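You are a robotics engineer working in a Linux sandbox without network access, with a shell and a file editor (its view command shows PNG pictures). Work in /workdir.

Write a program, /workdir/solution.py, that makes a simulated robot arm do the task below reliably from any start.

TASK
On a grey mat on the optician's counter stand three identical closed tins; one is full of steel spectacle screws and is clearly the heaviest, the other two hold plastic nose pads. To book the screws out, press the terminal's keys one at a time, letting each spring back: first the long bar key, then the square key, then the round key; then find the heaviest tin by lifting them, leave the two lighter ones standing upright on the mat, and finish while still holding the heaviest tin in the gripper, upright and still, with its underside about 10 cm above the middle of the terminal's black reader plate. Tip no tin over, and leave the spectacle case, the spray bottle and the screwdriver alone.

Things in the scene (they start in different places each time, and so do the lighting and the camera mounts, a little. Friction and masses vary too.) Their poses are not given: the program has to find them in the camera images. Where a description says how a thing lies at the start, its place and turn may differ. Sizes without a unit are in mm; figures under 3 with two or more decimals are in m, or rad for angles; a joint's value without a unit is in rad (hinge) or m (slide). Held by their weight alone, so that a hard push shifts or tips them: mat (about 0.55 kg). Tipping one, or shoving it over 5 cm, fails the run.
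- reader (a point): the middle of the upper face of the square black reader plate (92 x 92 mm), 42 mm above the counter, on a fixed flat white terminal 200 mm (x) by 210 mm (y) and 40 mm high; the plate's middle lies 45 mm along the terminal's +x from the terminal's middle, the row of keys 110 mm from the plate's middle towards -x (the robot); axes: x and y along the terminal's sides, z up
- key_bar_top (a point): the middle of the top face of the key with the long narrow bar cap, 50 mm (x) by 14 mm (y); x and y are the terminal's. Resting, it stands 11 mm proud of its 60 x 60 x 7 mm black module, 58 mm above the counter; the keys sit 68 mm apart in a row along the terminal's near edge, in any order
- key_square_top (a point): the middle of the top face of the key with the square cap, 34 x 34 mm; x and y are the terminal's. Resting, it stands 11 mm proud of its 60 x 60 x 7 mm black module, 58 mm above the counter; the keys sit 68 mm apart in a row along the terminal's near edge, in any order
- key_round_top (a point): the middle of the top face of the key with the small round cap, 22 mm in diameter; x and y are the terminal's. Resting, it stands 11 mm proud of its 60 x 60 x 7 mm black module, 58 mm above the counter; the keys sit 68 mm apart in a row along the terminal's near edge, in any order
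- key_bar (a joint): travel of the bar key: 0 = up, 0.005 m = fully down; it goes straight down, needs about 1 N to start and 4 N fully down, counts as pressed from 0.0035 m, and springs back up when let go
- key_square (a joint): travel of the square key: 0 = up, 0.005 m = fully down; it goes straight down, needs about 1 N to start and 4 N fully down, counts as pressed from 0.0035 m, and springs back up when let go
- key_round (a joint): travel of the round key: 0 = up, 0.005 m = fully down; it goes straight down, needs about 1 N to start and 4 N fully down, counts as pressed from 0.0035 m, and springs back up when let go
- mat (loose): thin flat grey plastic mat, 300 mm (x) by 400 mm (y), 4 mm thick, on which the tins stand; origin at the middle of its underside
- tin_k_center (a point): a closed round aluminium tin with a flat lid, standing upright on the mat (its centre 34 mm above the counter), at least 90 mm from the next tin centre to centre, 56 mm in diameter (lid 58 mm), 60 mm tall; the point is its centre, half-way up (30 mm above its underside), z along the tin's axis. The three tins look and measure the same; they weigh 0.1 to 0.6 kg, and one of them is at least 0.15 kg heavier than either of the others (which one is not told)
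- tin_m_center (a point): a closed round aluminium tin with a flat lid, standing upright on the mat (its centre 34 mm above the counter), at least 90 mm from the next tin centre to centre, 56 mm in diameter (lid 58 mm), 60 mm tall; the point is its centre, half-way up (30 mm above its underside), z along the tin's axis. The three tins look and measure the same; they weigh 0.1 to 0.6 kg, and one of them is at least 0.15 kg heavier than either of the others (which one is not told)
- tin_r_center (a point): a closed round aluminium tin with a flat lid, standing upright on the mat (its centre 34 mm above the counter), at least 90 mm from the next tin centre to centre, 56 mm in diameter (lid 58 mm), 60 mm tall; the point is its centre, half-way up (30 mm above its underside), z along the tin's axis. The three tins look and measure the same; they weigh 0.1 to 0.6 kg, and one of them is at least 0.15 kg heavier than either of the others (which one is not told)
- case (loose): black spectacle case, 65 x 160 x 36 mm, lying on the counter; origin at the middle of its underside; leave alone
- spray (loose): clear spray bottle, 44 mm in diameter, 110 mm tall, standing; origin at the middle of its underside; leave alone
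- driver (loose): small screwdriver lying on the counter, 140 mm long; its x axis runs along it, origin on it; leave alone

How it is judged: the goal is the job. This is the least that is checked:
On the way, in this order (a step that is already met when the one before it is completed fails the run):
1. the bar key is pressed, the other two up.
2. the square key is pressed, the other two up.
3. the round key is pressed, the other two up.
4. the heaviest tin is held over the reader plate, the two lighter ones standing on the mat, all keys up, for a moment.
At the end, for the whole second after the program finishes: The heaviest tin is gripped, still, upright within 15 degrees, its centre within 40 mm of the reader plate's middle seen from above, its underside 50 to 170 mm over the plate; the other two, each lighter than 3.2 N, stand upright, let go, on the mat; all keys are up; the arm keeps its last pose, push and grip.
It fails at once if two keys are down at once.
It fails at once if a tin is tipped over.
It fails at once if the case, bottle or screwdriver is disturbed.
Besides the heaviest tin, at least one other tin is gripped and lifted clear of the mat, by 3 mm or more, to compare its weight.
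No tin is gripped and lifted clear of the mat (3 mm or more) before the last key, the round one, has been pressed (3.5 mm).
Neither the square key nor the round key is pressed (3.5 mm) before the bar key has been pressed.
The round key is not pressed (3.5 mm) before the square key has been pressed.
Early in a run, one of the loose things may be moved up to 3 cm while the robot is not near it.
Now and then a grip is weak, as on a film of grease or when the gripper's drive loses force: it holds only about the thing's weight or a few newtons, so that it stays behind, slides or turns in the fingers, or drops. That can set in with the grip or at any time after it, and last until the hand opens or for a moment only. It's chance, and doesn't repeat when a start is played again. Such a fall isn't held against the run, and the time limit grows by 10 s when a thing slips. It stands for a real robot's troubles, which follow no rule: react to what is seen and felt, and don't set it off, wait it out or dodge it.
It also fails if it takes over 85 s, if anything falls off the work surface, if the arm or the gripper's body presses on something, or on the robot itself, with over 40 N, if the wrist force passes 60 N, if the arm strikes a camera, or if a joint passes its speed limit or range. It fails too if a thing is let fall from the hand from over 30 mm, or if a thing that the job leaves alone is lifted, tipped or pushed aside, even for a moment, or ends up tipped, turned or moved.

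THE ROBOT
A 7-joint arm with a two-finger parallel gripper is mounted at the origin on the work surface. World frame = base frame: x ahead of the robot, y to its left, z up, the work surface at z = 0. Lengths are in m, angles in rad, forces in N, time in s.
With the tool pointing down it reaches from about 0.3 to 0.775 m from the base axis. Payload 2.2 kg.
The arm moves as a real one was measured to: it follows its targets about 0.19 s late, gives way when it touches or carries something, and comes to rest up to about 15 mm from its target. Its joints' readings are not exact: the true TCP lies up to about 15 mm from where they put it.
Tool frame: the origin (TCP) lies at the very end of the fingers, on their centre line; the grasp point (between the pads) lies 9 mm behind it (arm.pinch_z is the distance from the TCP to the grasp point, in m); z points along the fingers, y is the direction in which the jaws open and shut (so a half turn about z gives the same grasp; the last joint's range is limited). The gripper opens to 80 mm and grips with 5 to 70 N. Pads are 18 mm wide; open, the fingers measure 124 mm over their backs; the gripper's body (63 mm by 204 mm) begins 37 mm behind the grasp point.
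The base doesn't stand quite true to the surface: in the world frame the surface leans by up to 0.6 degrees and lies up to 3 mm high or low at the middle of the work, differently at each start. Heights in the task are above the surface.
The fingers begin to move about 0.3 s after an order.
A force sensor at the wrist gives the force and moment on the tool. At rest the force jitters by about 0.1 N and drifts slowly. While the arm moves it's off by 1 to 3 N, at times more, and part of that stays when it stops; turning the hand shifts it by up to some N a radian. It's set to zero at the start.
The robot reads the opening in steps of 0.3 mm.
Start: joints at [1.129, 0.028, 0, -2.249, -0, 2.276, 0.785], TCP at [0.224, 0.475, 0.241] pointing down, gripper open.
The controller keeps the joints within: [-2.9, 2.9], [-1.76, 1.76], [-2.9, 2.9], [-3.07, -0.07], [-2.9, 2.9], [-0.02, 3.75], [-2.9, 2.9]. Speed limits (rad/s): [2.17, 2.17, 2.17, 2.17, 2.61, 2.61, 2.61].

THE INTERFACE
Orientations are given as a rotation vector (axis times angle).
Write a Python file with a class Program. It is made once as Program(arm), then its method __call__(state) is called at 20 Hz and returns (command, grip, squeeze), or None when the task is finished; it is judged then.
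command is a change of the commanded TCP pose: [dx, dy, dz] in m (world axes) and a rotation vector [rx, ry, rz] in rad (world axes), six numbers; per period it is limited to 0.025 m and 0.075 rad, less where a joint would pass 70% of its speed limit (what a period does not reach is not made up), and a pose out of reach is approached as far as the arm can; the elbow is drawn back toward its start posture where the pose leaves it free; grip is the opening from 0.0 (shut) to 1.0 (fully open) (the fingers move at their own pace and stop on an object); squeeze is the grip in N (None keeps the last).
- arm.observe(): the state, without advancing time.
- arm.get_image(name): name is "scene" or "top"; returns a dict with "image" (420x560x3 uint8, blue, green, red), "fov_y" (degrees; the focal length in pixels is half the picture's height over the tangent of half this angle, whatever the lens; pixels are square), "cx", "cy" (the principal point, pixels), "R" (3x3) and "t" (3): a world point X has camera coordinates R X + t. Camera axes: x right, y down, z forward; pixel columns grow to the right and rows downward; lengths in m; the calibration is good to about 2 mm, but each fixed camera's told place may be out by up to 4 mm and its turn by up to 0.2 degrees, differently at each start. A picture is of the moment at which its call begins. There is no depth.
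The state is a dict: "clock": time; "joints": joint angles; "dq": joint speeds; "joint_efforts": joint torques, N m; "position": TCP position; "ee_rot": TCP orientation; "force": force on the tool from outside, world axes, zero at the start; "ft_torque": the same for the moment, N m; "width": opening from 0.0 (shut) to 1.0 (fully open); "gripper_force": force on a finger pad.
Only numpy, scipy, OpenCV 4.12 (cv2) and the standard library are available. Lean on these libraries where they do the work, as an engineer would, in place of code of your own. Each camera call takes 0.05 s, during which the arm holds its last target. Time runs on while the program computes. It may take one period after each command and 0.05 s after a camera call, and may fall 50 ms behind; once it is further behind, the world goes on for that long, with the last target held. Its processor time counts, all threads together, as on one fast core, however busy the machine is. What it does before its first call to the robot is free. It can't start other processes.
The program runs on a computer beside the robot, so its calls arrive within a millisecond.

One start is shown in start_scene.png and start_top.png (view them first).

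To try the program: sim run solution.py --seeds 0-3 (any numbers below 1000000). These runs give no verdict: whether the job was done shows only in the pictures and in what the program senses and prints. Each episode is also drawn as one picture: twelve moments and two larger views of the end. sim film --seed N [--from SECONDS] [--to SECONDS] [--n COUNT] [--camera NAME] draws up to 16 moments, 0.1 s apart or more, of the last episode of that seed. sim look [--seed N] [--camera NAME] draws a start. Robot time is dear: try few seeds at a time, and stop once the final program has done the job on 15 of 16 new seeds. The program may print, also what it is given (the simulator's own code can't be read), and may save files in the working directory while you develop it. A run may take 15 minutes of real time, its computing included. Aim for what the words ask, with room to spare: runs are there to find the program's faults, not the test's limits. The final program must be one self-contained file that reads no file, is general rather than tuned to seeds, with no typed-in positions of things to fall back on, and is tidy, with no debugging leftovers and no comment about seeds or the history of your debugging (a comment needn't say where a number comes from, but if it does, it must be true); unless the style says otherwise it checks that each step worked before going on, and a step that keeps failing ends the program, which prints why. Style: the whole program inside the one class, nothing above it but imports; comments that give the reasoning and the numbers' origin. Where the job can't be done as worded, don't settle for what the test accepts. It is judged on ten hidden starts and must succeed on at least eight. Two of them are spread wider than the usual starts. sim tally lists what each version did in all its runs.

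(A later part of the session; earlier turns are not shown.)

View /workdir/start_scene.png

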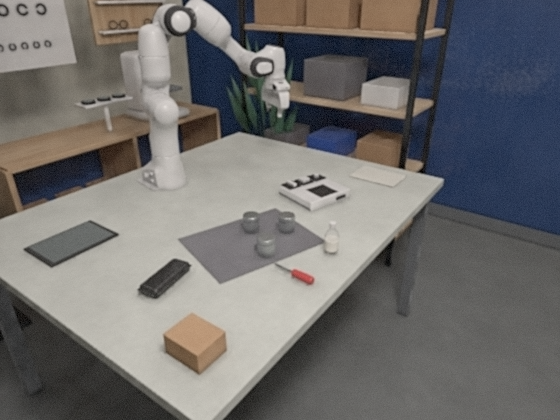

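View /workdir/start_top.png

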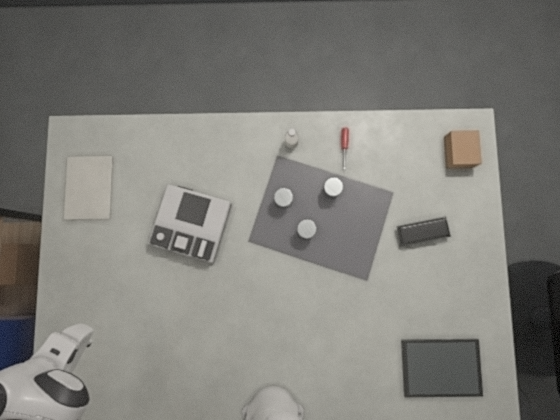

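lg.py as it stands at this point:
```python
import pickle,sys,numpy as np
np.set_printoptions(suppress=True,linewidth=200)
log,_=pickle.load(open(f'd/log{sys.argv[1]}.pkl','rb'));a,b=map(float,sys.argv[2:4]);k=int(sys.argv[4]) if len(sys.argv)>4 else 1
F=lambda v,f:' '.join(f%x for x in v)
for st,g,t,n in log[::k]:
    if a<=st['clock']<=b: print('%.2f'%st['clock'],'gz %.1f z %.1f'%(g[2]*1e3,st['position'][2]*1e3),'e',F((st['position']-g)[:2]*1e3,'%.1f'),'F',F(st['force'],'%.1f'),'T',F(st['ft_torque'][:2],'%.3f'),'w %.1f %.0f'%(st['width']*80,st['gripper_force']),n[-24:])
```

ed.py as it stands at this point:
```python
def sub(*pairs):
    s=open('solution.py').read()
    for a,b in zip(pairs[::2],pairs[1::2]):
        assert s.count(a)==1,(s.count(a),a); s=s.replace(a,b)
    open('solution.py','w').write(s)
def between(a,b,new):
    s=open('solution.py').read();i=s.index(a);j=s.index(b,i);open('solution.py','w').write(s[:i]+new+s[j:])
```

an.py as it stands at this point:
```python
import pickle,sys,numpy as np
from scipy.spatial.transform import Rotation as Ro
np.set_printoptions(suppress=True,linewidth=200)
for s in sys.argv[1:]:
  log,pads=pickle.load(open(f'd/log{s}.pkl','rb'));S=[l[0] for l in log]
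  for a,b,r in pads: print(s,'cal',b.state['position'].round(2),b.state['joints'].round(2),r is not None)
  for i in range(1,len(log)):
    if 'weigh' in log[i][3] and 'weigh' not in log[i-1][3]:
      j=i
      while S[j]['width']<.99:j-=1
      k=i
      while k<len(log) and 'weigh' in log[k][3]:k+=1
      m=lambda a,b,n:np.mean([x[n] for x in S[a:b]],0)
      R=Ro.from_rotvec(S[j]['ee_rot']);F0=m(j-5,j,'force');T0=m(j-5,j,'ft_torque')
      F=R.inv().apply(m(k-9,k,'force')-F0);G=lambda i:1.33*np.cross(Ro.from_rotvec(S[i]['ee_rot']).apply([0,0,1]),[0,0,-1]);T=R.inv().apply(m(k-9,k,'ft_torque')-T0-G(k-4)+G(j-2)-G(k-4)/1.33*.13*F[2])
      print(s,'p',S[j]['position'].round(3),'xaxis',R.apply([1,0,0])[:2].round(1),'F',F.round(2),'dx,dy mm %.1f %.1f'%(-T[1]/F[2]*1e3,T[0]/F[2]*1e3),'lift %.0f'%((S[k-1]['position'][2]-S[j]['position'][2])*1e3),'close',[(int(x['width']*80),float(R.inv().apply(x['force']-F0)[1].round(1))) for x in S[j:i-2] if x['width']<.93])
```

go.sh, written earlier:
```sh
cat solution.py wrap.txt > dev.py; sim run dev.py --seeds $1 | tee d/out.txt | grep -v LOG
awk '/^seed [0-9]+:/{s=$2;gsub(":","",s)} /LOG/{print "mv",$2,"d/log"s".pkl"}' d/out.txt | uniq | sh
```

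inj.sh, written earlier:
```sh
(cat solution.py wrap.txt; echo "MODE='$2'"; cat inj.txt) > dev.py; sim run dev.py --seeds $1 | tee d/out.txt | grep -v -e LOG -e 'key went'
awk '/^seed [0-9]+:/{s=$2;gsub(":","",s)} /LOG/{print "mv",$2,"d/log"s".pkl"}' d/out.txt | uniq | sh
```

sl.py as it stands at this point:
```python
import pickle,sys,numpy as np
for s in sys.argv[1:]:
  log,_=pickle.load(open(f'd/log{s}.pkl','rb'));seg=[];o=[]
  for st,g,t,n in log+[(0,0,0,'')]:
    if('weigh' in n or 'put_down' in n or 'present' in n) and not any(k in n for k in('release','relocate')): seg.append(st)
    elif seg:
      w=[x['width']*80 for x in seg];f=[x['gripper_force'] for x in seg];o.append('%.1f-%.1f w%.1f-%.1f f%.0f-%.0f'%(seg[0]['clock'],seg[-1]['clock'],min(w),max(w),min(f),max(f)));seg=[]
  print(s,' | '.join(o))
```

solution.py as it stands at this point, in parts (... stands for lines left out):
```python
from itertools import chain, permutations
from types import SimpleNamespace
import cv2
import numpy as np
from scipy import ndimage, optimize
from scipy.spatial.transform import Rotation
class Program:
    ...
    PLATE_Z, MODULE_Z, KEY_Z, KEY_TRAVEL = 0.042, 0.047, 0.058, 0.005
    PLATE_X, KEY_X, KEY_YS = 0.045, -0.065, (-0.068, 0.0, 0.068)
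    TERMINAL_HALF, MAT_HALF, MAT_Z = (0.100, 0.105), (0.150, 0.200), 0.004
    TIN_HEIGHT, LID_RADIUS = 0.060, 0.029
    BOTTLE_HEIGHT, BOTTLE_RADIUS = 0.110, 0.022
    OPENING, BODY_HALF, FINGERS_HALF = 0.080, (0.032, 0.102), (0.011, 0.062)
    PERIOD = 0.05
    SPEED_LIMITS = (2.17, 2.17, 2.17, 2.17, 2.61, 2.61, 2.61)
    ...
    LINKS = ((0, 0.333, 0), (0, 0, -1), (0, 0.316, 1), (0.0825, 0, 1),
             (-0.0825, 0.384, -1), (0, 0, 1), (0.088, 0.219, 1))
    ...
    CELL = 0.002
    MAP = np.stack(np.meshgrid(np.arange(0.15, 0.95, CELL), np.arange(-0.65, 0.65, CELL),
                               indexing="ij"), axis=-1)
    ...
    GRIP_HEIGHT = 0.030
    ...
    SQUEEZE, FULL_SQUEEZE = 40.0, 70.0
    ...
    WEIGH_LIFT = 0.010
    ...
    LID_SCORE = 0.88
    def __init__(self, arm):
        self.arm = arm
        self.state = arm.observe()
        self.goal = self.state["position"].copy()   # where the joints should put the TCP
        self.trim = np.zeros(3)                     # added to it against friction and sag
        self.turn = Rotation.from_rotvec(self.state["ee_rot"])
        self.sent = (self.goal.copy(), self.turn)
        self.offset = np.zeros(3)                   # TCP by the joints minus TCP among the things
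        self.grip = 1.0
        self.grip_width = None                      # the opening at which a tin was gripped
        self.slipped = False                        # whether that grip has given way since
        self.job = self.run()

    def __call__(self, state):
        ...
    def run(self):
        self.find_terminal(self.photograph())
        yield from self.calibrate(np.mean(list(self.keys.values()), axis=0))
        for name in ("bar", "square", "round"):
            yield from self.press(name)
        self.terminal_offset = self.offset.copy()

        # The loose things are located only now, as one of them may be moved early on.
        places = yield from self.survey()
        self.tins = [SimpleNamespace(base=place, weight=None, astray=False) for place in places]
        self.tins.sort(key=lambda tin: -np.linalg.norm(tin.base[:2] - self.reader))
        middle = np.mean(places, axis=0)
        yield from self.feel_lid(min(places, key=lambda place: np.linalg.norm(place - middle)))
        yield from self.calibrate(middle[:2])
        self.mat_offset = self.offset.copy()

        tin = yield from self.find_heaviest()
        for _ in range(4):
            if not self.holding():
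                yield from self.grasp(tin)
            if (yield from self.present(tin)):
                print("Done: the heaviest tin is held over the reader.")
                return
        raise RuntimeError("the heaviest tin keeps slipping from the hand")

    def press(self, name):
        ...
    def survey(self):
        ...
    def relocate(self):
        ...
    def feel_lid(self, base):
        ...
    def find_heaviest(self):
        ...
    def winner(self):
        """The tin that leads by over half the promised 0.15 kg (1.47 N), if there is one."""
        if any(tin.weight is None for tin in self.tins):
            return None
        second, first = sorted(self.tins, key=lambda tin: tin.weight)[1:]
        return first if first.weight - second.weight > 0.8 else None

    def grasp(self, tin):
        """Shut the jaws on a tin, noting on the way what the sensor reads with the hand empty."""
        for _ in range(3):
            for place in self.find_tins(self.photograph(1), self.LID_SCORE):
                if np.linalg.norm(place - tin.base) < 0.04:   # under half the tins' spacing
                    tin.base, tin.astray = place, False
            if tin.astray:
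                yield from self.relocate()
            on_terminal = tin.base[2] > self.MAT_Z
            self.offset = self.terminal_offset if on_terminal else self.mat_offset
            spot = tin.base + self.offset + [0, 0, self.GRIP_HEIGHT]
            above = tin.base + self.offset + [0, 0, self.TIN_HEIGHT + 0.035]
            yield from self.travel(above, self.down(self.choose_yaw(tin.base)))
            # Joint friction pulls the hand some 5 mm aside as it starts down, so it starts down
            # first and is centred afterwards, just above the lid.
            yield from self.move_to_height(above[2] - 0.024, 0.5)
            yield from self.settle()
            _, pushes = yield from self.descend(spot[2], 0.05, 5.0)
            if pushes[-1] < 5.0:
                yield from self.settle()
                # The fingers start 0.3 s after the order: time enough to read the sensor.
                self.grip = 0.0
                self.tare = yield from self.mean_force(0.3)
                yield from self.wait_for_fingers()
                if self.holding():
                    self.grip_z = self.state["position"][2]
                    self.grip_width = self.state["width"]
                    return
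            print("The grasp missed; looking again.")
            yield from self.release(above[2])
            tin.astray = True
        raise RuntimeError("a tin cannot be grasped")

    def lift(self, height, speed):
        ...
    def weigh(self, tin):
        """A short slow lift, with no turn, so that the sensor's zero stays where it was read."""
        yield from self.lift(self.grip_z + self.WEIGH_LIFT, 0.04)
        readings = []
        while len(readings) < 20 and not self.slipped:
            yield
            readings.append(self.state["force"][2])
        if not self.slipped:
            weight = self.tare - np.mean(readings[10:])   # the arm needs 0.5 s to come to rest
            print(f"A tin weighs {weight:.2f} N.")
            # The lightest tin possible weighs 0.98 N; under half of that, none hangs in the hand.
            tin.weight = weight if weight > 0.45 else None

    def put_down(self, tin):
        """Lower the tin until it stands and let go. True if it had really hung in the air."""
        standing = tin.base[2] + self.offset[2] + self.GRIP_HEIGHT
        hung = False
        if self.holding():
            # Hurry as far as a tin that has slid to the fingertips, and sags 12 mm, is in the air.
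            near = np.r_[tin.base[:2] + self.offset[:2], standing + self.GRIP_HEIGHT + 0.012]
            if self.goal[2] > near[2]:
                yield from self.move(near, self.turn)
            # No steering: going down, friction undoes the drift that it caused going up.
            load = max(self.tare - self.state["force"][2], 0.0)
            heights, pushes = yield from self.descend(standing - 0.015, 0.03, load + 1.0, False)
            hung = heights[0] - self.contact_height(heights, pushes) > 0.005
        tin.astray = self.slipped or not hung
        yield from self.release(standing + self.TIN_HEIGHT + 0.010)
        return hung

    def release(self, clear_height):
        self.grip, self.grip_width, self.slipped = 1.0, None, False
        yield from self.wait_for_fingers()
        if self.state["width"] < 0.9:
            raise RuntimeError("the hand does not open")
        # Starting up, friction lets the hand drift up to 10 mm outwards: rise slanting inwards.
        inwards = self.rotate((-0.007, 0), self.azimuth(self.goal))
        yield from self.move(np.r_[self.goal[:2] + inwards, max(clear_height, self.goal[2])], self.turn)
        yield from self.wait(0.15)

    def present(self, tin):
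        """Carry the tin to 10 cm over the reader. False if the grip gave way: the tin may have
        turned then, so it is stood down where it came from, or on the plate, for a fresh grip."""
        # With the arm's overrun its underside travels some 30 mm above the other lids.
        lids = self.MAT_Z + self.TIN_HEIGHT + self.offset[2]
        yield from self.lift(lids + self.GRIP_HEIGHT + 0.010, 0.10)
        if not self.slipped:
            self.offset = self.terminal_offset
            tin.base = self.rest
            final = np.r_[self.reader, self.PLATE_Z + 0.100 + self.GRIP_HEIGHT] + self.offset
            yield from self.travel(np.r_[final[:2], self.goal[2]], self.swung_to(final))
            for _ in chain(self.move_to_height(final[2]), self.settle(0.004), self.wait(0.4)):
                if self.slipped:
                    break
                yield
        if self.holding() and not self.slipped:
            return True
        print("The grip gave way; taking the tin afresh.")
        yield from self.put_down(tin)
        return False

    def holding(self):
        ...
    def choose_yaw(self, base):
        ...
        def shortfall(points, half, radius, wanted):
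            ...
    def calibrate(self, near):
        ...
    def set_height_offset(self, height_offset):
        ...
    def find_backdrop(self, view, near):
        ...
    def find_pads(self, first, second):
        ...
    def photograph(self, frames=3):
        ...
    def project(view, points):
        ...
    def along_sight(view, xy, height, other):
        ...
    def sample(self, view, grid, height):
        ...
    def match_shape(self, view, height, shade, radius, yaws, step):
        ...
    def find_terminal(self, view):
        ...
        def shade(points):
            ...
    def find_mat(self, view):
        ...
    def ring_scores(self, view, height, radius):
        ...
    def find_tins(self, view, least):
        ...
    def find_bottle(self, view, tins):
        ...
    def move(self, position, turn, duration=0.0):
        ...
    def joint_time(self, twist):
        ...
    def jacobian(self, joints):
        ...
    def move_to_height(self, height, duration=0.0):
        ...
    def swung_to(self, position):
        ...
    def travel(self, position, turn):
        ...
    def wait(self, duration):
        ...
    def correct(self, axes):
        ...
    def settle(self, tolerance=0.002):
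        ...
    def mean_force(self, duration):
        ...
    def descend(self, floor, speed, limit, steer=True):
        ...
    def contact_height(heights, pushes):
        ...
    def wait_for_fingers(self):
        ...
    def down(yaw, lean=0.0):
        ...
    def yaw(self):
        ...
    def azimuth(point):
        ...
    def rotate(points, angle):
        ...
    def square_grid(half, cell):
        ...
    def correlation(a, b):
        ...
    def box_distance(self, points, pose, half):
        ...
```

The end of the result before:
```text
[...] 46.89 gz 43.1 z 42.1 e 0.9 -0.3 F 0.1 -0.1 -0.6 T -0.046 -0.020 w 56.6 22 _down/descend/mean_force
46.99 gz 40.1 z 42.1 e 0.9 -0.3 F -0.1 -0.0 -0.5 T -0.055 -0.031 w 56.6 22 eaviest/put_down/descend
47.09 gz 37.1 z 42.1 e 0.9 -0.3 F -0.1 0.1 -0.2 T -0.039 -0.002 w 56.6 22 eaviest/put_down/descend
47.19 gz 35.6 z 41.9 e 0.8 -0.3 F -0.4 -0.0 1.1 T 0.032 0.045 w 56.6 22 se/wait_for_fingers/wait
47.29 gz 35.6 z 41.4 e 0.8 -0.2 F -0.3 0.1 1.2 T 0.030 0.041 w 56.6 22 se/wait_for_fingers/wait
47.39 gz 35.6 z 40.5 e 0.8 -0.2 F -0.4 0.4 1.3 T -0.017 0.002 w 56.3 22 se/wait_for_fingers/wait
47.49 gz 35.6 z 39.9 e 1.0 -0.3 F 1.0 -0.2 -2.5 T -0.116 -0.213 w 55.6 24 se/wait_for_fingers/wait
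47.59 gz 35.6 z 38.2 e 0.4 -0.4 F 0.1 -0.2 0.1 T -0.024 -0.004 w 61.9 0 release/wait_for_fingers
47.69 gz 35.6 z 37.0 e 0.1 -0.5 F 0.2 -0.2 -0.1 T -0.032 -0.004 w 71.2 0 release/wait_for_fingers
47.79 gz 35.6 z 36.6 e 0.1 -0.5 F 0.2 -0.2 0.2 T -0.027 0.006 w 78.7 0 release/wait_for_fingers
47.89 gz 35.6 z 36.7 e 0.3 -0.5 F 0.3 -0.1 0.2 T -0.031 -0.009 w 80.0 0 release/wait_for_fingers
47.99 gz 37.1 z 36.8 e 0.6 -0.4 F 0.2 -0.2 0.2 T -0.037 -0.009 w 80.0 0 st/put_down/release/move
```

```bash
cd /workdir; sim film --seed 6 --from 67.5 --to 68.4 --n 4; python3 lg.py 6 78 80.2 2; python3 -c "
import cv2,glob,os
f=max(glob.glob('pics/part*'),key=os.path.getmtime);i=cv2.imread(f);print(i.shape);cv2.imwrite('d/v.png',cv2.resize(i,None,fx=1.6,fy=1.6,interpolation=2))"
```

View /workdir/d/v.png

```text
picture: /workdir/pics/part_1_6.png
78.00 gz 41.1 z 41.7 e 1.0 0.9 F -0.6 0.1 0.6 T 0.044 0.156 w 56.1 40 grasp/wait_for_fingers
78.10 gz 46.1 z 41.7 e 1.0 0.9 F -0.4 0.1 0.6 T 0.022 0.135 w 56.1 40 present/lift
78.20 gz 56.1 z 41.7 e 1.0 0.9 F -0.7 0.2 0.5 T -0.002 0.178 w 56.1 40 present/lift
78.30 gz 66.1 z 41.8 e 1.2 1.0 F -0.4 -0.2 -3.6 T -0.013 0.057 w 56.1 40 present/lift
78.40 gz 76.1 z 42.2 e 1.6 0.9 F -0.3 -0.0 -6.2 T -0.024 0.025 w 56.1 40 present/lift
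78.50 gz 86.1 z 45.0 e 3.0 1.1 F -0.1 0.4 -6.4 T -0.014 0.000 w 56.1 40 present/lift
78.60 gz 96.1 z 51.6 e 4.7 1.5 F -0.4 0.2 -5.7 T -0.023 0.006 w 56.1 40 present/lift
78.70 gz 106.1 z 61.3 e 6.1 1.9 F -0.3 -0.2 -6.0 T -0.025 0.023 w 56.1 40 present/lift
78.80 gz 116.1 z 72.5 e 7.4 2.3 F 0.2 -0.1 -5.2 T -0.036 0.020 w 56.1 40 present/lift
78.90 gz 126.1 z 83.9 e 8.4 2.6 F -0.4 -0.7 -5.4 T -0.036 0.009 w 56.1 40 present/lift
79.00 gz 136.1 z 94.7 e 9.0 2.8 F 0.6 -0.2 -5.2 T -0.045 0.013 w 56.1 40 present/lift
79.10 gz 146.1 z 105.0 e 9.2 3.0 F 0.0 -0.2 -5.7 T -0.042 0.017 w 56.1 40 present/lift
79.20 gz 151.1 z 114.9 e 8.7 1.5 F -1.0 0.5 -5.5 T -0.044 0.019 w 56.1 40 present/travel/move
79.30 gz 151.1 z 124.5 e 5.1 -10.5 F 0.0 0.1 -5.1 T -0.070 0.047 w 56.1 40 present/travel/move
79.40 gz 151.1 z 132.5 e -0.9 -31.0 F 0.3 -0.9 -4.0 T -0.199 0.007 w 56.1 40 present/travel/move
79.50 gz 151.1 z 136.3 e -8.7 -53.3 F -0.4 -2.1 -5.2 T -0.299 0.092 w 56.1 40 present/travel/move
79.60 gz 151.1 z 138.7 e -16.9 -71.7 F -0.6 -2.3 -4.9 T -0.342 0.097 w 56.1 40 present/travel/move
79.70 gz 151.1 z 141.6 e -23.1 -82.4 F -1.7 -0.9 -4.7 T -0.296 0.102 w 56.1 40 present/travel/move
79.80 gz 151.1 z 144.4 e -26.5 -84.7 F -1.0 0.3 -4.6 T -0.193 0.070 w 56.1 40 present/travel/move
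79.90 gz 151.1 z 146.3 e -27.6 -79.8 F -0.1 -0.1 -5.8 T -0.101 0.037 w 57.3 5 present/travel/move
80.00 gz 151.1 z 147.2 e -26.7 -69.0 F -0.2 0.1 -5.7 T 0.007 0.009 w 57.3 5 present/travel/move
80.10 gz 151.1 z 147.1 e -23.5 -53.0 F 0.3 1.2 -4.1 T 0.054 -0.002 w 57.3 5 present/travel/move
80.20 gz 151.1 z 146.0 e -17.7 -31.4 F 0.2 0.6 -5.2 T 0.120 -0.022 w 57.3 5 present/travel/move
(900, 1200, 3)
```

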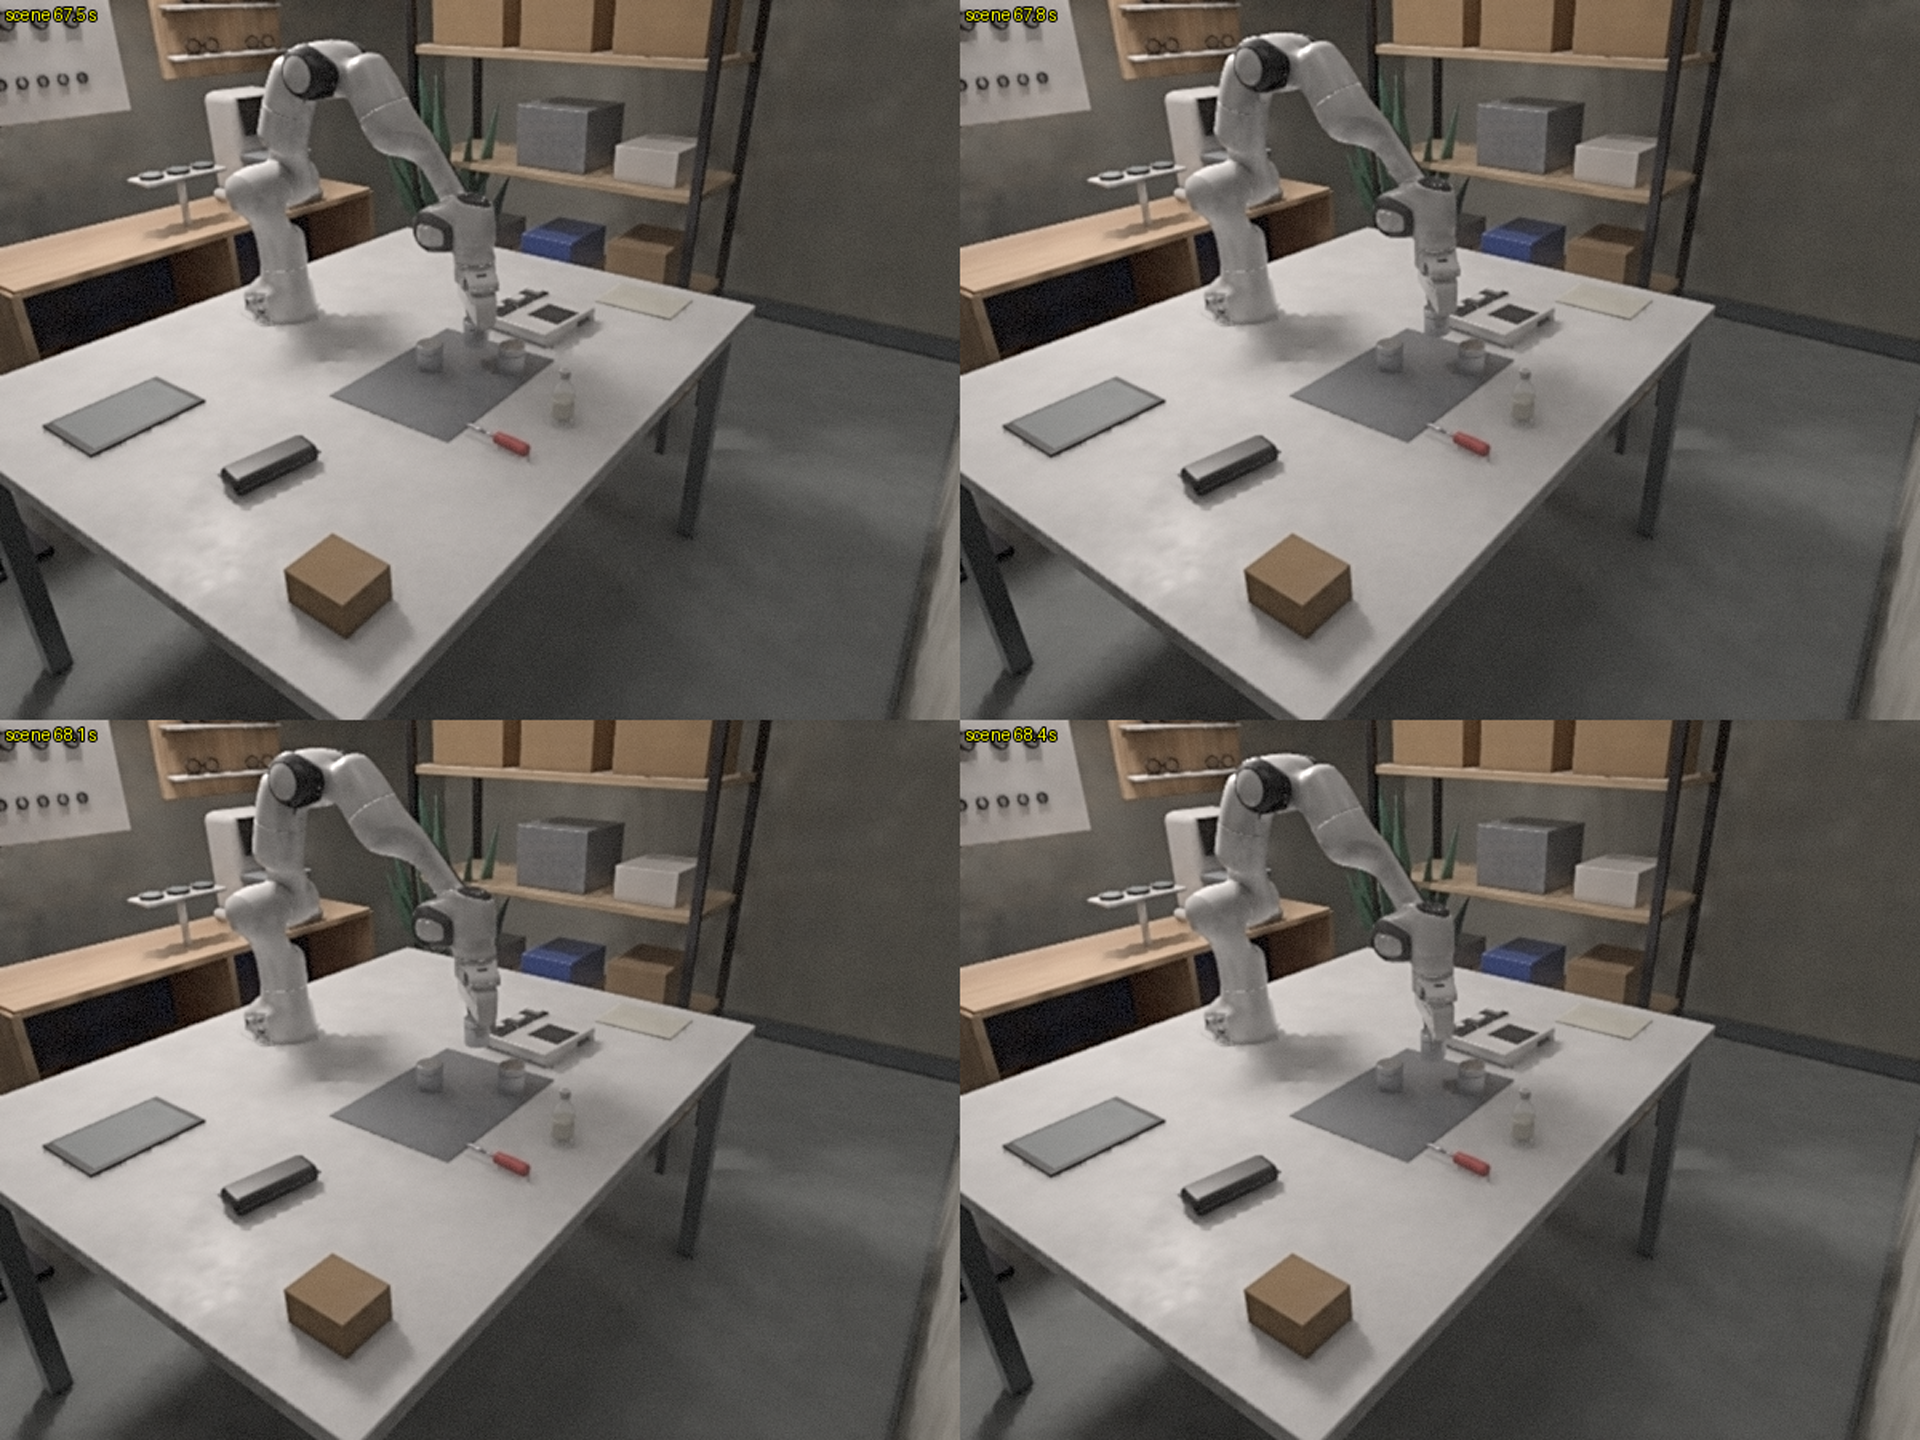

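```bash
cd /workdir; python3 - <<'E'
from ed import *
between('    def grasp(','    def lift(','''    def grip_spot(self, tin):
        return tin.base + self.offset + [0, 0, self.GRIP_HEIGHT]

    def grasp(self, tin):
        """Shut the jaws on a tin, noting on the way what the sensor reads with the hand empty."""
        for _ in range(3):
            if self.at_tin is tin and not tin.astray:
                yield from self.move(self.grip_spot(tin), self.turn)
                astride = True
            else:
                astride = yield from self.approach(tin)
            if astride:
                yield from self.settle()
                # The fingers start 0.3 s after the order: time enough to read the sensor.
                self.grip = 0.0
                self.tare = yield from self.mean_force(0.3)
                yield from self.wait_for_fingers()
                if self.holding():
                    self.grip_width = self.state["width"]
                    return
            print("The grasp missed; looking again.")
            yield from self.release()
            tin.astray = True
        raise RuntimeError("a tin cannot be grasped")

    def approach(self, tin):
        """Bring the open jaws down around a tin. False if a finger lands on something."""
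        if self.at_tin is not None:
            # Starting up, friction lets the hand drift up to 10 mm outwards: rise slanting inwards.
            inwards = self.rotate((-0.007, 0), self.azimuth(self.goal))
            clear = max(self.grip_spot(self.at_tin)[2] + self.TIN_HEIGHT + 0.010, self.goal[2])
            yield from self.move(np.r_[self.goal[:2] + inwards, clear], self.turn)
            yield from self.wait(0.15)
        for place in self.find_tins(self.photograph(1), self.LID_SCORE):
            if np.linalg.norm(place - tin.base) < 0.035:   # nearer than any other tin can be
                tin.base, tin.astray = place, False
        if tin.astray:
            yield from self.relocate()
        self.at_tin = tin
        self.offset = self.terminal_offset if tin.base[2] > self.MAT_Z else self.mat_offset
        lid = tin.base + self.offset + [0, 0, self.TIN_HEIGHT]
        yield from self.travel(lid + [0, 0, 0.035], self.down(self.choose_yaw(tin.base)))
        # Joint friction pulls the hand some 5 mm aside as it starts down, so it starts down
        # first and is centred afterwards, just above the lid.
        yield from self.move_to_height(lid[2] + 0.011, 0.5)
        yield from self.settle()
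        _, pushes = yield from self.descend(self.grip_spot(tin)[2], 0.05, 5.0)
        return pushes[-1] < 5.0

''')
between('    def put_down(','    def present(','''    def put_down(self, tin):
        """Lower the tin until it stands and let go. True if it had really hung in the air."""
        spot = self.grip_spot(tin)
        hung, tin.astray = False, True
        if self.holding():
            # Hurry as far as a tin that has slid to the fingertips, and sags 12 mm, is in the air.
            near = spot + [0, 0, self.GRIP_HEIGHT + 0.012]
            if self.goal[2] > near[2]:
                yield from self.move(near, self.turn)
            # No steering: going down, friction undoes the drift that it caused going up.
            load = max(self.tare - self.state["force"][2], 0.0)
            heights, pushes = yield from self.descend(spot[2] - 0.015, 0.03, load + 1.0, steer=False)
            hung = heights[0] - self.contact_height(heights, pushes) > 0.005
            # Landing within 6 mm of its proper height, it has hardly slid or turned and stands
            # between the jaws; otherwise the camera must find it before the next grasp.
            if self.holding() and abs(heights[-1] - spot[2]) < 0.006:
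                tin.base = np.r_[(self.state["position"] - self.offset)[:2], tin.base[2]]
                tin.astray = False
        yield from self.release()
        return hung

    def release(self):
        self.grip, self.grip_width, self.slipped = 1.0, None, False
        yield from self.wait_for_fingers()
        if self.state["width"] < 0.9:
            raise RuntimeError("the hand does not open")

''')
sub('self.lift(self.grip_z + self.WEIGH_LIFT','self.lift(self.state["position"][2] + self.WEIGH_LIFT',
'        self.job = self.run()','        self.at_tin = None                          # the tin that the hand last went down to\n        self.job = self.run()',
'under half of that, none','under a third of that, none','weight > 0.45','weight > 0.33',
'''            # The lightest tin possible weighs 0.98 N; under a third of that, none hangs in the hand.''','''            # The lightest possible tin weighs 0.98 N; a third of that means none is hanging.''',
'''        self.tins = [Simple''','''        # A tin's base is the middle of its underside; astray, that place is in doubt.
        self.tins = [Simple''',
'''        self.tins.sort(''','''        # The farthest first, so that the weighing ends near the reader.
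        self.tins.sort(''',
'''        yield from self.wait_for_fingers()
        if self.state["width"] < 0.9:
            raise RuntimeError("the hand does not open")
''','''        for _ in self.wait(3.0):
            if self.state["width"] > 0.97:
                return
            yield
        raise RuntimeError("the hand does not open")
''')
E
sed -i "s/if MODE=='fall' and 10<s.m<22: return o\[0\],.8,5/if MODE=='sag' and (10<s.m<20 or 10<s.n<20): return o[0],o[1],20/" inj.txt; sh inj.sh 14 sag; python3 sl.py 14; sh go.sh 10,12 | grep -v 'key went'
cat > kn.py <<'E'
import pickle,sys,numpy as np,collections
for s in sys.argv[1:]:
  log,_=pickle.load(open(f'd/log{s}.pkl','rb'));M=collections.defaultdict(float)
  for st,g,t,n in log:
    if st['width']>.97 or 'travel' in n: k=n.replace('find_heaviest/','');M[k]=max(M[k],round(float(np.linalg.norm(st['force'])),1))
  print(s,{k:v for k,v in M.items() if v>2.5},'pad force while open',max(l[0]['gripper_force'] for l in log if l[0]['width']>.97))
E
python3 kn.py 14 10 12 3 5 7
```

```text
seed 14: ran (63.26 s, 0.86 s of it while the program computed)
  peaks (forces smoothed over 0.04 s; joint_speed as a share of its limit): {'wrist_N': 10.66, 'joint_speed': 0.53}
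  printed:
       15.8 ['feel_lid', 'move_to_height'] off [10.4 -4.1  2. ]
    The tin slipped, so its weight does not count.
    A tin weighs 2.48 N.
    A tin weighs 2.04 N.
    A tin weighs 5.52 N.
       52.3 ['present', 'lift'] off [  2.3 -12.9   4.1]
    The grip gave way; taking the tin afresh.
       59.1 ['present', 'lift'] off [10.4 -4.1  2. ]
    Done: the heaviest tin is held over the reader.
seed 14 drawn, picture: /workdir/pics/film_38_14.png
1 run
14 29.0-30.5 w55.8-56.6 f20-70 | 32.4-35.5 w55.8-55.8 f40-40 | 42.1-45.1 w56.3-56.3 f40-40 | 50.3-56.5 w55.6-56.6 f20-70 | 59.1-61.9 w55.1-55.1 f40-40
seed 10: ran (63.8 s, 0.95 s of it while the program computed)
  peaks (forces smoothed over 0.04 s; joint_speed as a share of its limit): {'wrist_N': 11.41, 'joint_speed': 0.53}
  printed:
       14.8 ['feel_lid', 'move_to_height'] off [ 6.1 -1.8  7.3]
    A tin weighs 2.53 N.
    A tin weighs 4.53 N.
    A tin weighs 1.90 N.
       58.3 ['present', 'lift'] off [ 5.1 -7.2  5.9]
    Done: the heaviest tin is held over the reader.
seed 12: ran (71.31 s, 0.91 s of it while the program computed)
  peaks (forces smoothed over 0.04 s; joint_speed as a share of its limit): {'wrist_N': 10.81, 'joint_speed': 0.55}
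  printed:
       15.0 ['feel_lid', 'move_to_height'] off [ 6.2 -1.2  2.4]
    A tin weighs 4.20 N.
    A tin weighs 2.40 N.
    A tin weighs 2.25 N.
       61.4 ['present', 'lift'] off [  3.  -11.6   4.6]
    The grip gave way; taking the tin afresh.
       65.3 ['present', 'lift'] off [  3.  -11.6   4.6]
    Done: the heaviest tin is held over the reader.
seed 10 drawn, picture: /workdir/pics/film_40_10.png
seed 12 drawn, picture: /workdir/pics/film_40_12.png
2 run
14 {'present/travel/move': 7.2} pad force while open 0.0
10 {'present/travel/move': 5.7} pad force while open 0.0
12 {'present/travel/move': 5.8} pad force while open 0.0
3 {'grasp/travel/move': 2.6} pad force while open 0.0036039703991264105
5 {'grasp/relocate/survey/move': 2.8, 'present/travel/move': 5.0} pad force while open 0.0
7 {'grasp/travel/move': 2.6} pad force while open 0.0
```

```bash
cd /workdir; python3 an.py 14 10 12| cut -c1-170; python3 lg.py 14 49.6 62 4; sim film --seed 14 --from 62.5 --to 62.6 --n 1; python3 -c "
import cv2,glob,os
f=max(glob.glob('pics/part*'),key=os.path.getmtime);i=cv2.imread(f);h,w=i.shape[:2];print(h,w);cv2.imwrite('d/v.png',cv2.resize(i[int(.22*h):int(.55*h),int(.42*w):int(.72*w)],(1000,825),interpolation=2))"
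```

View /workdir/d/v.png

```text
14 cal [0.36 0.27 0.14] [ 0.92  0.11 -0.14 -2.46 -0.73  2.32 -0.04] True
14 cal [ 0.5  -0.38  0.14] [ 0.    0.73 -0.47 -1.73 -0.72  1.98 -0.11] True
14 p [ 0.386 -0.392  0.039] xaxis [0.6 0.8] F [0.09 0.01 1.58] dx,dy mm 3.8 34.0 lift 1 close [(73, -0.1), (69, 0.0), (64, 0.1), (59, -0.4), (56, -0.3), (56, -0.1), (56, 
14 p [ 0.389 -0.394  0.038] xaxis [0.6 0.8] F [-0.38  0.08  2.51] dx,dy mm 0.6 -2.7 lift 20 close [(73, -0.0), (69, 0.1), (64, 0.1), (59, -0.0), (56, 0.1), (55, 0.5), (55
14 p [ 0.461 -0.249  0.039] xaxis [0.6 0.8] F [-0.24  0.24  2.07] dx,dy mm 6.9 2.6 lift 20 close [(73, 0.1), (69, 0.1), (64, 0.1), (59, -1.3), (56, -0.2), (56, -0.1), (56
14 p [ 0.552 -0.225  0.039] xaxis [0.6 0.8] F [0.16 0.2  5.53] dx,dy mm 5.9 -2.1 lift 21 close [(73, 0.2), (69, 0.1), (64, -0.1), (59, -1.1), (56, -0.2), (56, -0.2), (56,
10 cal [0.4  0.38 0.14] [ 1.02  0.32 -0.16 -2.14 -0.59  2.3  -0.22] True
10 cal [ 0.49 -0.16  0.14] [ 0.31  0.38 -0.39 -2.17 -0.83  2.08  0.04] True
10 p [ 0.542 -0.202  0.041] xaxis [0.3 0.9] F [ 0.15 -0.01  2.51] dx,dy mm 1.4 8.5 lift 20 close [(73, -0.1), (69, -0.2), (64, -0.2), (59, -1.3), (56, -0.6), (56, -0.4), 
10 p [ 0.656 -0.08   0.041] xaxis [0.4 0.9] F [-0.1   0.35  4.52] dx,dy mm 4.8 1.1 lift 20 close [(73, 0.0), (69, -0.1), (64, -2.9), (59, -1.9), (56, -0.7), (56, -0.4), (
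10 p [ 0.459 -0.079  0.041] xaxis [0.5 0.8] F [0.04 0.05 1.87] dx,dy mm 6.9 2.0 lift 21 close [(73, -0.1), (69, -0.1), (64, -0.1), (59, -0.4), (56, -0.3), (56, -0.4), (56
12 cal [0.33 0.43 0.14] [ 1.15  0.31 -0.12 -2.17 -0.6   2.31 -0.21] True
12 cal [ 0.6  -0.15  0.14] [ 0.38  0.63 -0.47 -1.82 -0.67  2.08 -0.15] True
12 p [ 0.526 -0.185  0.04 ] xaxis [0.2 1. ] F [-0.2   0.1   4.15] dx,dy mm 8.3 0.6 lift 20 close [(73, -0.3), (69, -0.1), (64, -0.1), (59, -3.5), (56, -0.9), (56, -0.7), 
12 p [ 0.514 -0.079  0.04 ] xaxis [0.2 1. ] F [-0.05 -0.03  2.46] dx,dy mm 10.4 -4.7 lift 21 close [(73, -0.1), (69, -0.2), (64, -0.3), (59, -0.0), (56, -0.1), (56, -0.3)
12 p [ 0.664 -0.031  0.039] xaxis [0.6 0.8] F [-0.2   0.13  2.24] dx,dy mm 1.1 -3.9 lift 19 close [(73, -0.2), (69, -0.0), (64, -0.1), (59, 0.2), (55, 0.2), (55, 0.4), (5
49.61 gz 38.1 z 38.5 e 0.9 -0.9 F 0.1 -0.1 -0.3 T -0.050 0.019 w 80.0 0 eaviest/grasp/mean_force
49.81 gz 38.1 z 38.7 e 1.3 -1.1 F -0.1 -0.2 -0.3 T -0.038 0.020 w 77.9 0 sp/wait_for_fingers/wait
50.01 gz 38.1 z 38.7 e 1.3 -1.0 F -0.9 0.6 0.8 T 0.138 0.211 w 59.6 1 sp/wait_for_fingers/wait
50.21 gz 38.1 z 38.7 e 1.4 -0.9 F 0.1 0.1 -0.2 T 0.028 0.067 w 56.1 40 t/grasp/wait_for_fingers
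50.41 gz 44.1 z 38.7 e 1.4 -0.9 F -0.2 0.2 -0.1 T 0.038 0.085 w 56.1 40 find_heaviest/weigh/lift
50.61 gz 52.1 z 38.8 e 1.5 -1.0 F -1.1 0.5 -1.6 T 0.101 0.266 w 56.1 40 find_heaviest/weigh/lift
50.81 gz 60.1 z 38.9 e 1.7 -1.1 F -0.0 0.1 -5.8 T -0.079 0.017 w 56.1 40 find_heaviest/weigh/lift
51.01 gz 68.1 z 40.9 e 2.9 -1.8 F -0.2 0.1 -6.0 T -0.073 0.034 w 56.1 40 find_heaviest/weigh/lift
51.21 gz 76.1 z 47.9 e 5.8 -3.0 F -0.5 0.0 -5.7 T -0.075 0.012 w 56.1 40 find_heaviest/weigh/lift
51.41 gz 76.1 z 56.1 e 7.2 -3.6 F 0.1 -0.3 -5.5 T -0.062 0.048 w 56.1 40 find_heaviest/weigh
51.61 gz 76.1 z 59.6 e 7.9 -3.8 F 0.2 -0.2 -5.5 T -0.060 0.041 w 56.1 40 find_heaviest/weigh
51.81 gz 76.1 z 59.6 e 7.7 -3.9 F 0.2 0.1 -5.4 T -0.061 0.057 w 56.1 40 find_heaviest/weigh
52.01 gz 76.1 z 59.6 e 7.7 -3.9 F 0.0 -0.0 -5.8 T -0.059 0.048 w 56.1 40 find_heaviest/weigh
52.21 gz 76.1 z 59.6 e 7.7 -3.9 F 0.2 0.2 -5.7 T -0.062 0.051 w 56.1 40 find_heaviest/weigh
52.41 gz 96.1 z 59.9 e 7.6 -3.9 F 0.1 0.3 -6.3 T -0.059 0.039 w 56.1 40 present/lift
52.61 gz 116.1 z 70.5 e 7.7 -4.1 F 0.0 0.9 -6.0 T -0.068 0.044 w 56.1 40 present/lift
52.81 gz 136.1 z 92.8 e 9.1 -4.8 F 0.4 -0.1 -5.6 T -0.062 0.038 w 56.1 40 present/lift
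53.01 gz 146.1 z 115.0 e 9.0 -10.6 F -0.2 -0.3 -5.1 T -0.054 0.037 w 56.1 40 present/travel/move
53.21 gz 146.1 z 130.3 e 5.5 -47.0 F 0.2 -1.3 -4.6 T -0.244 0.069 w 56.1 40 present/travel/move
53.41 gz 146.1 z 130.1 e 2.1 -84.1 F -0.6 -2.1 -5.0 T -0.354 0.078 w 56.1 40 present/travel/move
53.61 gz 146.1 z 127.7 e 1.2 -98.8 F -0.6 -1.0 -7.0 T -0.240 -0.016 w 56.6 20 present/travel/move
53.81 gz 146.1 z 129.3 e 0.0 -99.3 F 0.8 0.4 -4.9 T -0.144 -0.161 w 56.6 20 present/travel/move
54.01 gz 146.1 z 132.2 e -7.5 -89.9 F -0.3 0.2 -5.0 T -0.062 0.036 w 55.6 70 present/travel/move
54.21 gz 146.1 z 137.6 e -11.7 -70.2 F -1.0 0.8 -5.0 T 0.003 0.021 w 55.6 70 present/travel/move
54.41 gz 146.1 z 138.9 e -10.0 -38.2 F 0.2 1.0 -5.1 T 0.065 -0.005 w 55.6 70 present/travel/move
54.61 gz 137.6 z 136.5 e -3.3 -1.0 F -0.3 1.8 -5.3 T 0.117 -0.038 w 55.6 70 present/put_down/move
54.81 gz 117.4 z 129.6 e 1.9 7.5 F 0.1 0.5 -5.0 T -0.048 -0.053 w 55.6 70 present/put_down/move
55.01 gz 116.0 z 112.6 e 1.6 -3.5 F 0.6 0.1 -6.3 T -0.174 -0.106 w 55.6 70 _down/descend/mean_force
55.21 gz 110.0 z 103.0 e 1.4 -6.7 F -0.2 -0.3 -6.0 T -0.114 -0.093 w 55.6 70 present/put_down/descend
55.41 gz 104.0 z 101.1 e 1.5 -5.4 F -0.3 0.1 -5.2 T -0.055 -0.084 w 55.6 70 present/put_down/descend
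55.61 gz 98.0 z 96.3 e 1.6 -5.5 F 0.2 0.1 -5.2 T -0.042 -0.069 w 55.6 70 present/put_down/descend
55.81 gz 92.0 z 89.6 e 1.7 -6.3 F -0.1 0.1 -5.7 T -0.045 -0.079 w 55.6 70 present/put_down/descend
56.01 gz 86.0 z 83.3 e 1.5 -6.6 F 0.0 0.1 -6.0 T -0.040 -0.073 w 55.6 70 present/put_down/descend
56.21 gz 80.0 z 77.5 e 1.2 -6.6 F 0.1 -0.1 -5.5 T -0.033 -0.081 w 55.6 70 present/put_down/descend
56.41 gz 74.0 z 75.8 e 1.8 -6.6 F -0.8 -0.6 -1.4 T -0.078 0.139 w 55.6 70 present/put_down/descend
56.61 gz 71.0 z 75.7 e 2.5 -6.2 F -1.6 -0.7 1.9 T -0.178 0.257 w 56.1 40 present/put_down/release
56.81 gz 71.0 z 75.6 e 2.9 -6.0 F -2.2 -1.1 3.5 T -0.199 0.344 w 56.1 40 present/put_down/release
57.01 gz 71.0 z 74.3 e 3.2 -5.7 F 0.2 -0.0 0.3 T -0.025 -0.016 w 66.9 0 present/put_down/release
57.21 gz 72.5 z 71.7 e 1.8 -2.6 F -0.1 -0.1 -0.2 T -0.025 -0.006 w 79.5 0 grasp/move
57.41 gz 74.0 z 71.5 e 1.2 -1.2 F -0.3 0.2 0.1 T -0.002 0.009 w 80.0 0 grasp/settle/wait
57.61 gz 74.0 z 71.6 e 3.0 -5.5 F 0.2 -0.2 0.0 T -0.046 -0.008 w 80.0 0 grasp/settle/wait
57.81 gz 74.0 z 71.6 e 3.2 -5.8 F 0.0 -0.1 0.2 T -0.041 -0.015 w 80.0 0 grasp/settle
58.01 gz 74.0 z 71.6 e 2.3 -3.3 F 0.1 -0.1 0.0 T -0.030 -0.006 w 80.0 0 grasp/settle
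58.21 gz 74.0 z 71.5 e 1.2 -0.3 F 0.2 0.1 -0.1 T -0.011 -0.010 w 80.0 0 grasp/mean_force
58.41 gz 74.0 z 71.5 e 0.8 0.8 F 0.2 0.2 -0.1 T -0.023 -0.006 w 80.0 0 grasp/mean_force
58.61 gz 74.0 z 71.4 e 0.8 0.6 F 0.1 -0.0 -0.0 T -0.026 -0.007 w 73.9 0 sp/wait_for_fingers/wait
58.81 gz 74.0 z 71.4 e 0.9 0.5 F -0.3 0.3 -1.2 T 0.021 0.007 w 55.1 40 sp/wait_for_fingers/wait
59.01 gz 74.0 z 71.4 e 0.9 0.5 F -1.2 -0.5 1.1 T -0.115 0.164 w 55.1 40 grasp/wait_for_fingers
59.21 gz 94.0 z 71.5 e 1.0 0.5 F 0.4 0.0 -3.3 T -0.019 -0.144 w 55.1 40 present/lift
59.41 gz 114.0 z 74.6 e 2.1 0.9 F 0.1 -0.3 -7.2 T -0.059 -0.003 w 55.1 40 present/lift
59.61 gz 134.0 z 91.1 e 5.3 1.9 F -0.1 0.2 -5.9 T -0.063 -0.022 w 55.1 40 present/lift
59.81 gz 144.0 z 113.8 e 5.5 -2.0 F 0.0 -0.1 -5.5 T -0.064 -0.011 w 55.1 40 present/travel/move
60.01 gz 144.0 z 130.3 e 3.3 -11.7 F -0.3 -0.7 -4.9 T -0.144 -0.018 w 55.1 40 present/travel/move
60.21 gz 162.2 z 132.8 e 0.9 -2.2 F -0.2 0.3 -5.9 T 0.003 0.034 w 55.1 40 present
60.41 gz 174.0 z 139.9 e 1.6 2.1 F -0.1 0.4 -6.8 T -0.028 0.005 w 55.1 40 present
60.61 gz 174.0 z 156.4 e 4.6 2.0 F -0.1 0.3 -4.6 T -0.045 -0.034 w 55.1 40 present
60.81 gz 174.0 z 160.6 e 4.7 1.8 F -0.1 0.2 -5.9 T -0.048 -0.014 w 55.1 40 present
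61.01 gz 174.0 z 160.6 e 4.4 1.4 F -0.1 -0.2 -5.9 T -0.072 0.001 w 55.1 40 present
61.21 gz 174.0 z 163.0 e 4.1 1.3 F 0.4 -0.1 -5.6 T -0.058 0.002 w 55.1 40 present
61.41 gz 174.0 z 167.6 e 3.7 1.4 F 0.3 -0.3 -5.8 T -0.057 -0.007 w 55.1 40 present
61.61 gz 174.0 z 170.9 e 2.7 1.2 F 0.2 -0.3 -5.5 T -0.063 -0.004 w 55.1 40 present
61.81 gz 174.0 z 172.0 e 1.2 0.5 F 0.1 0.1 -5.3 T -0.064 0.015 w 55.1 40 present
picture: /workdir/pics/part_2_14.png
450 1200
```

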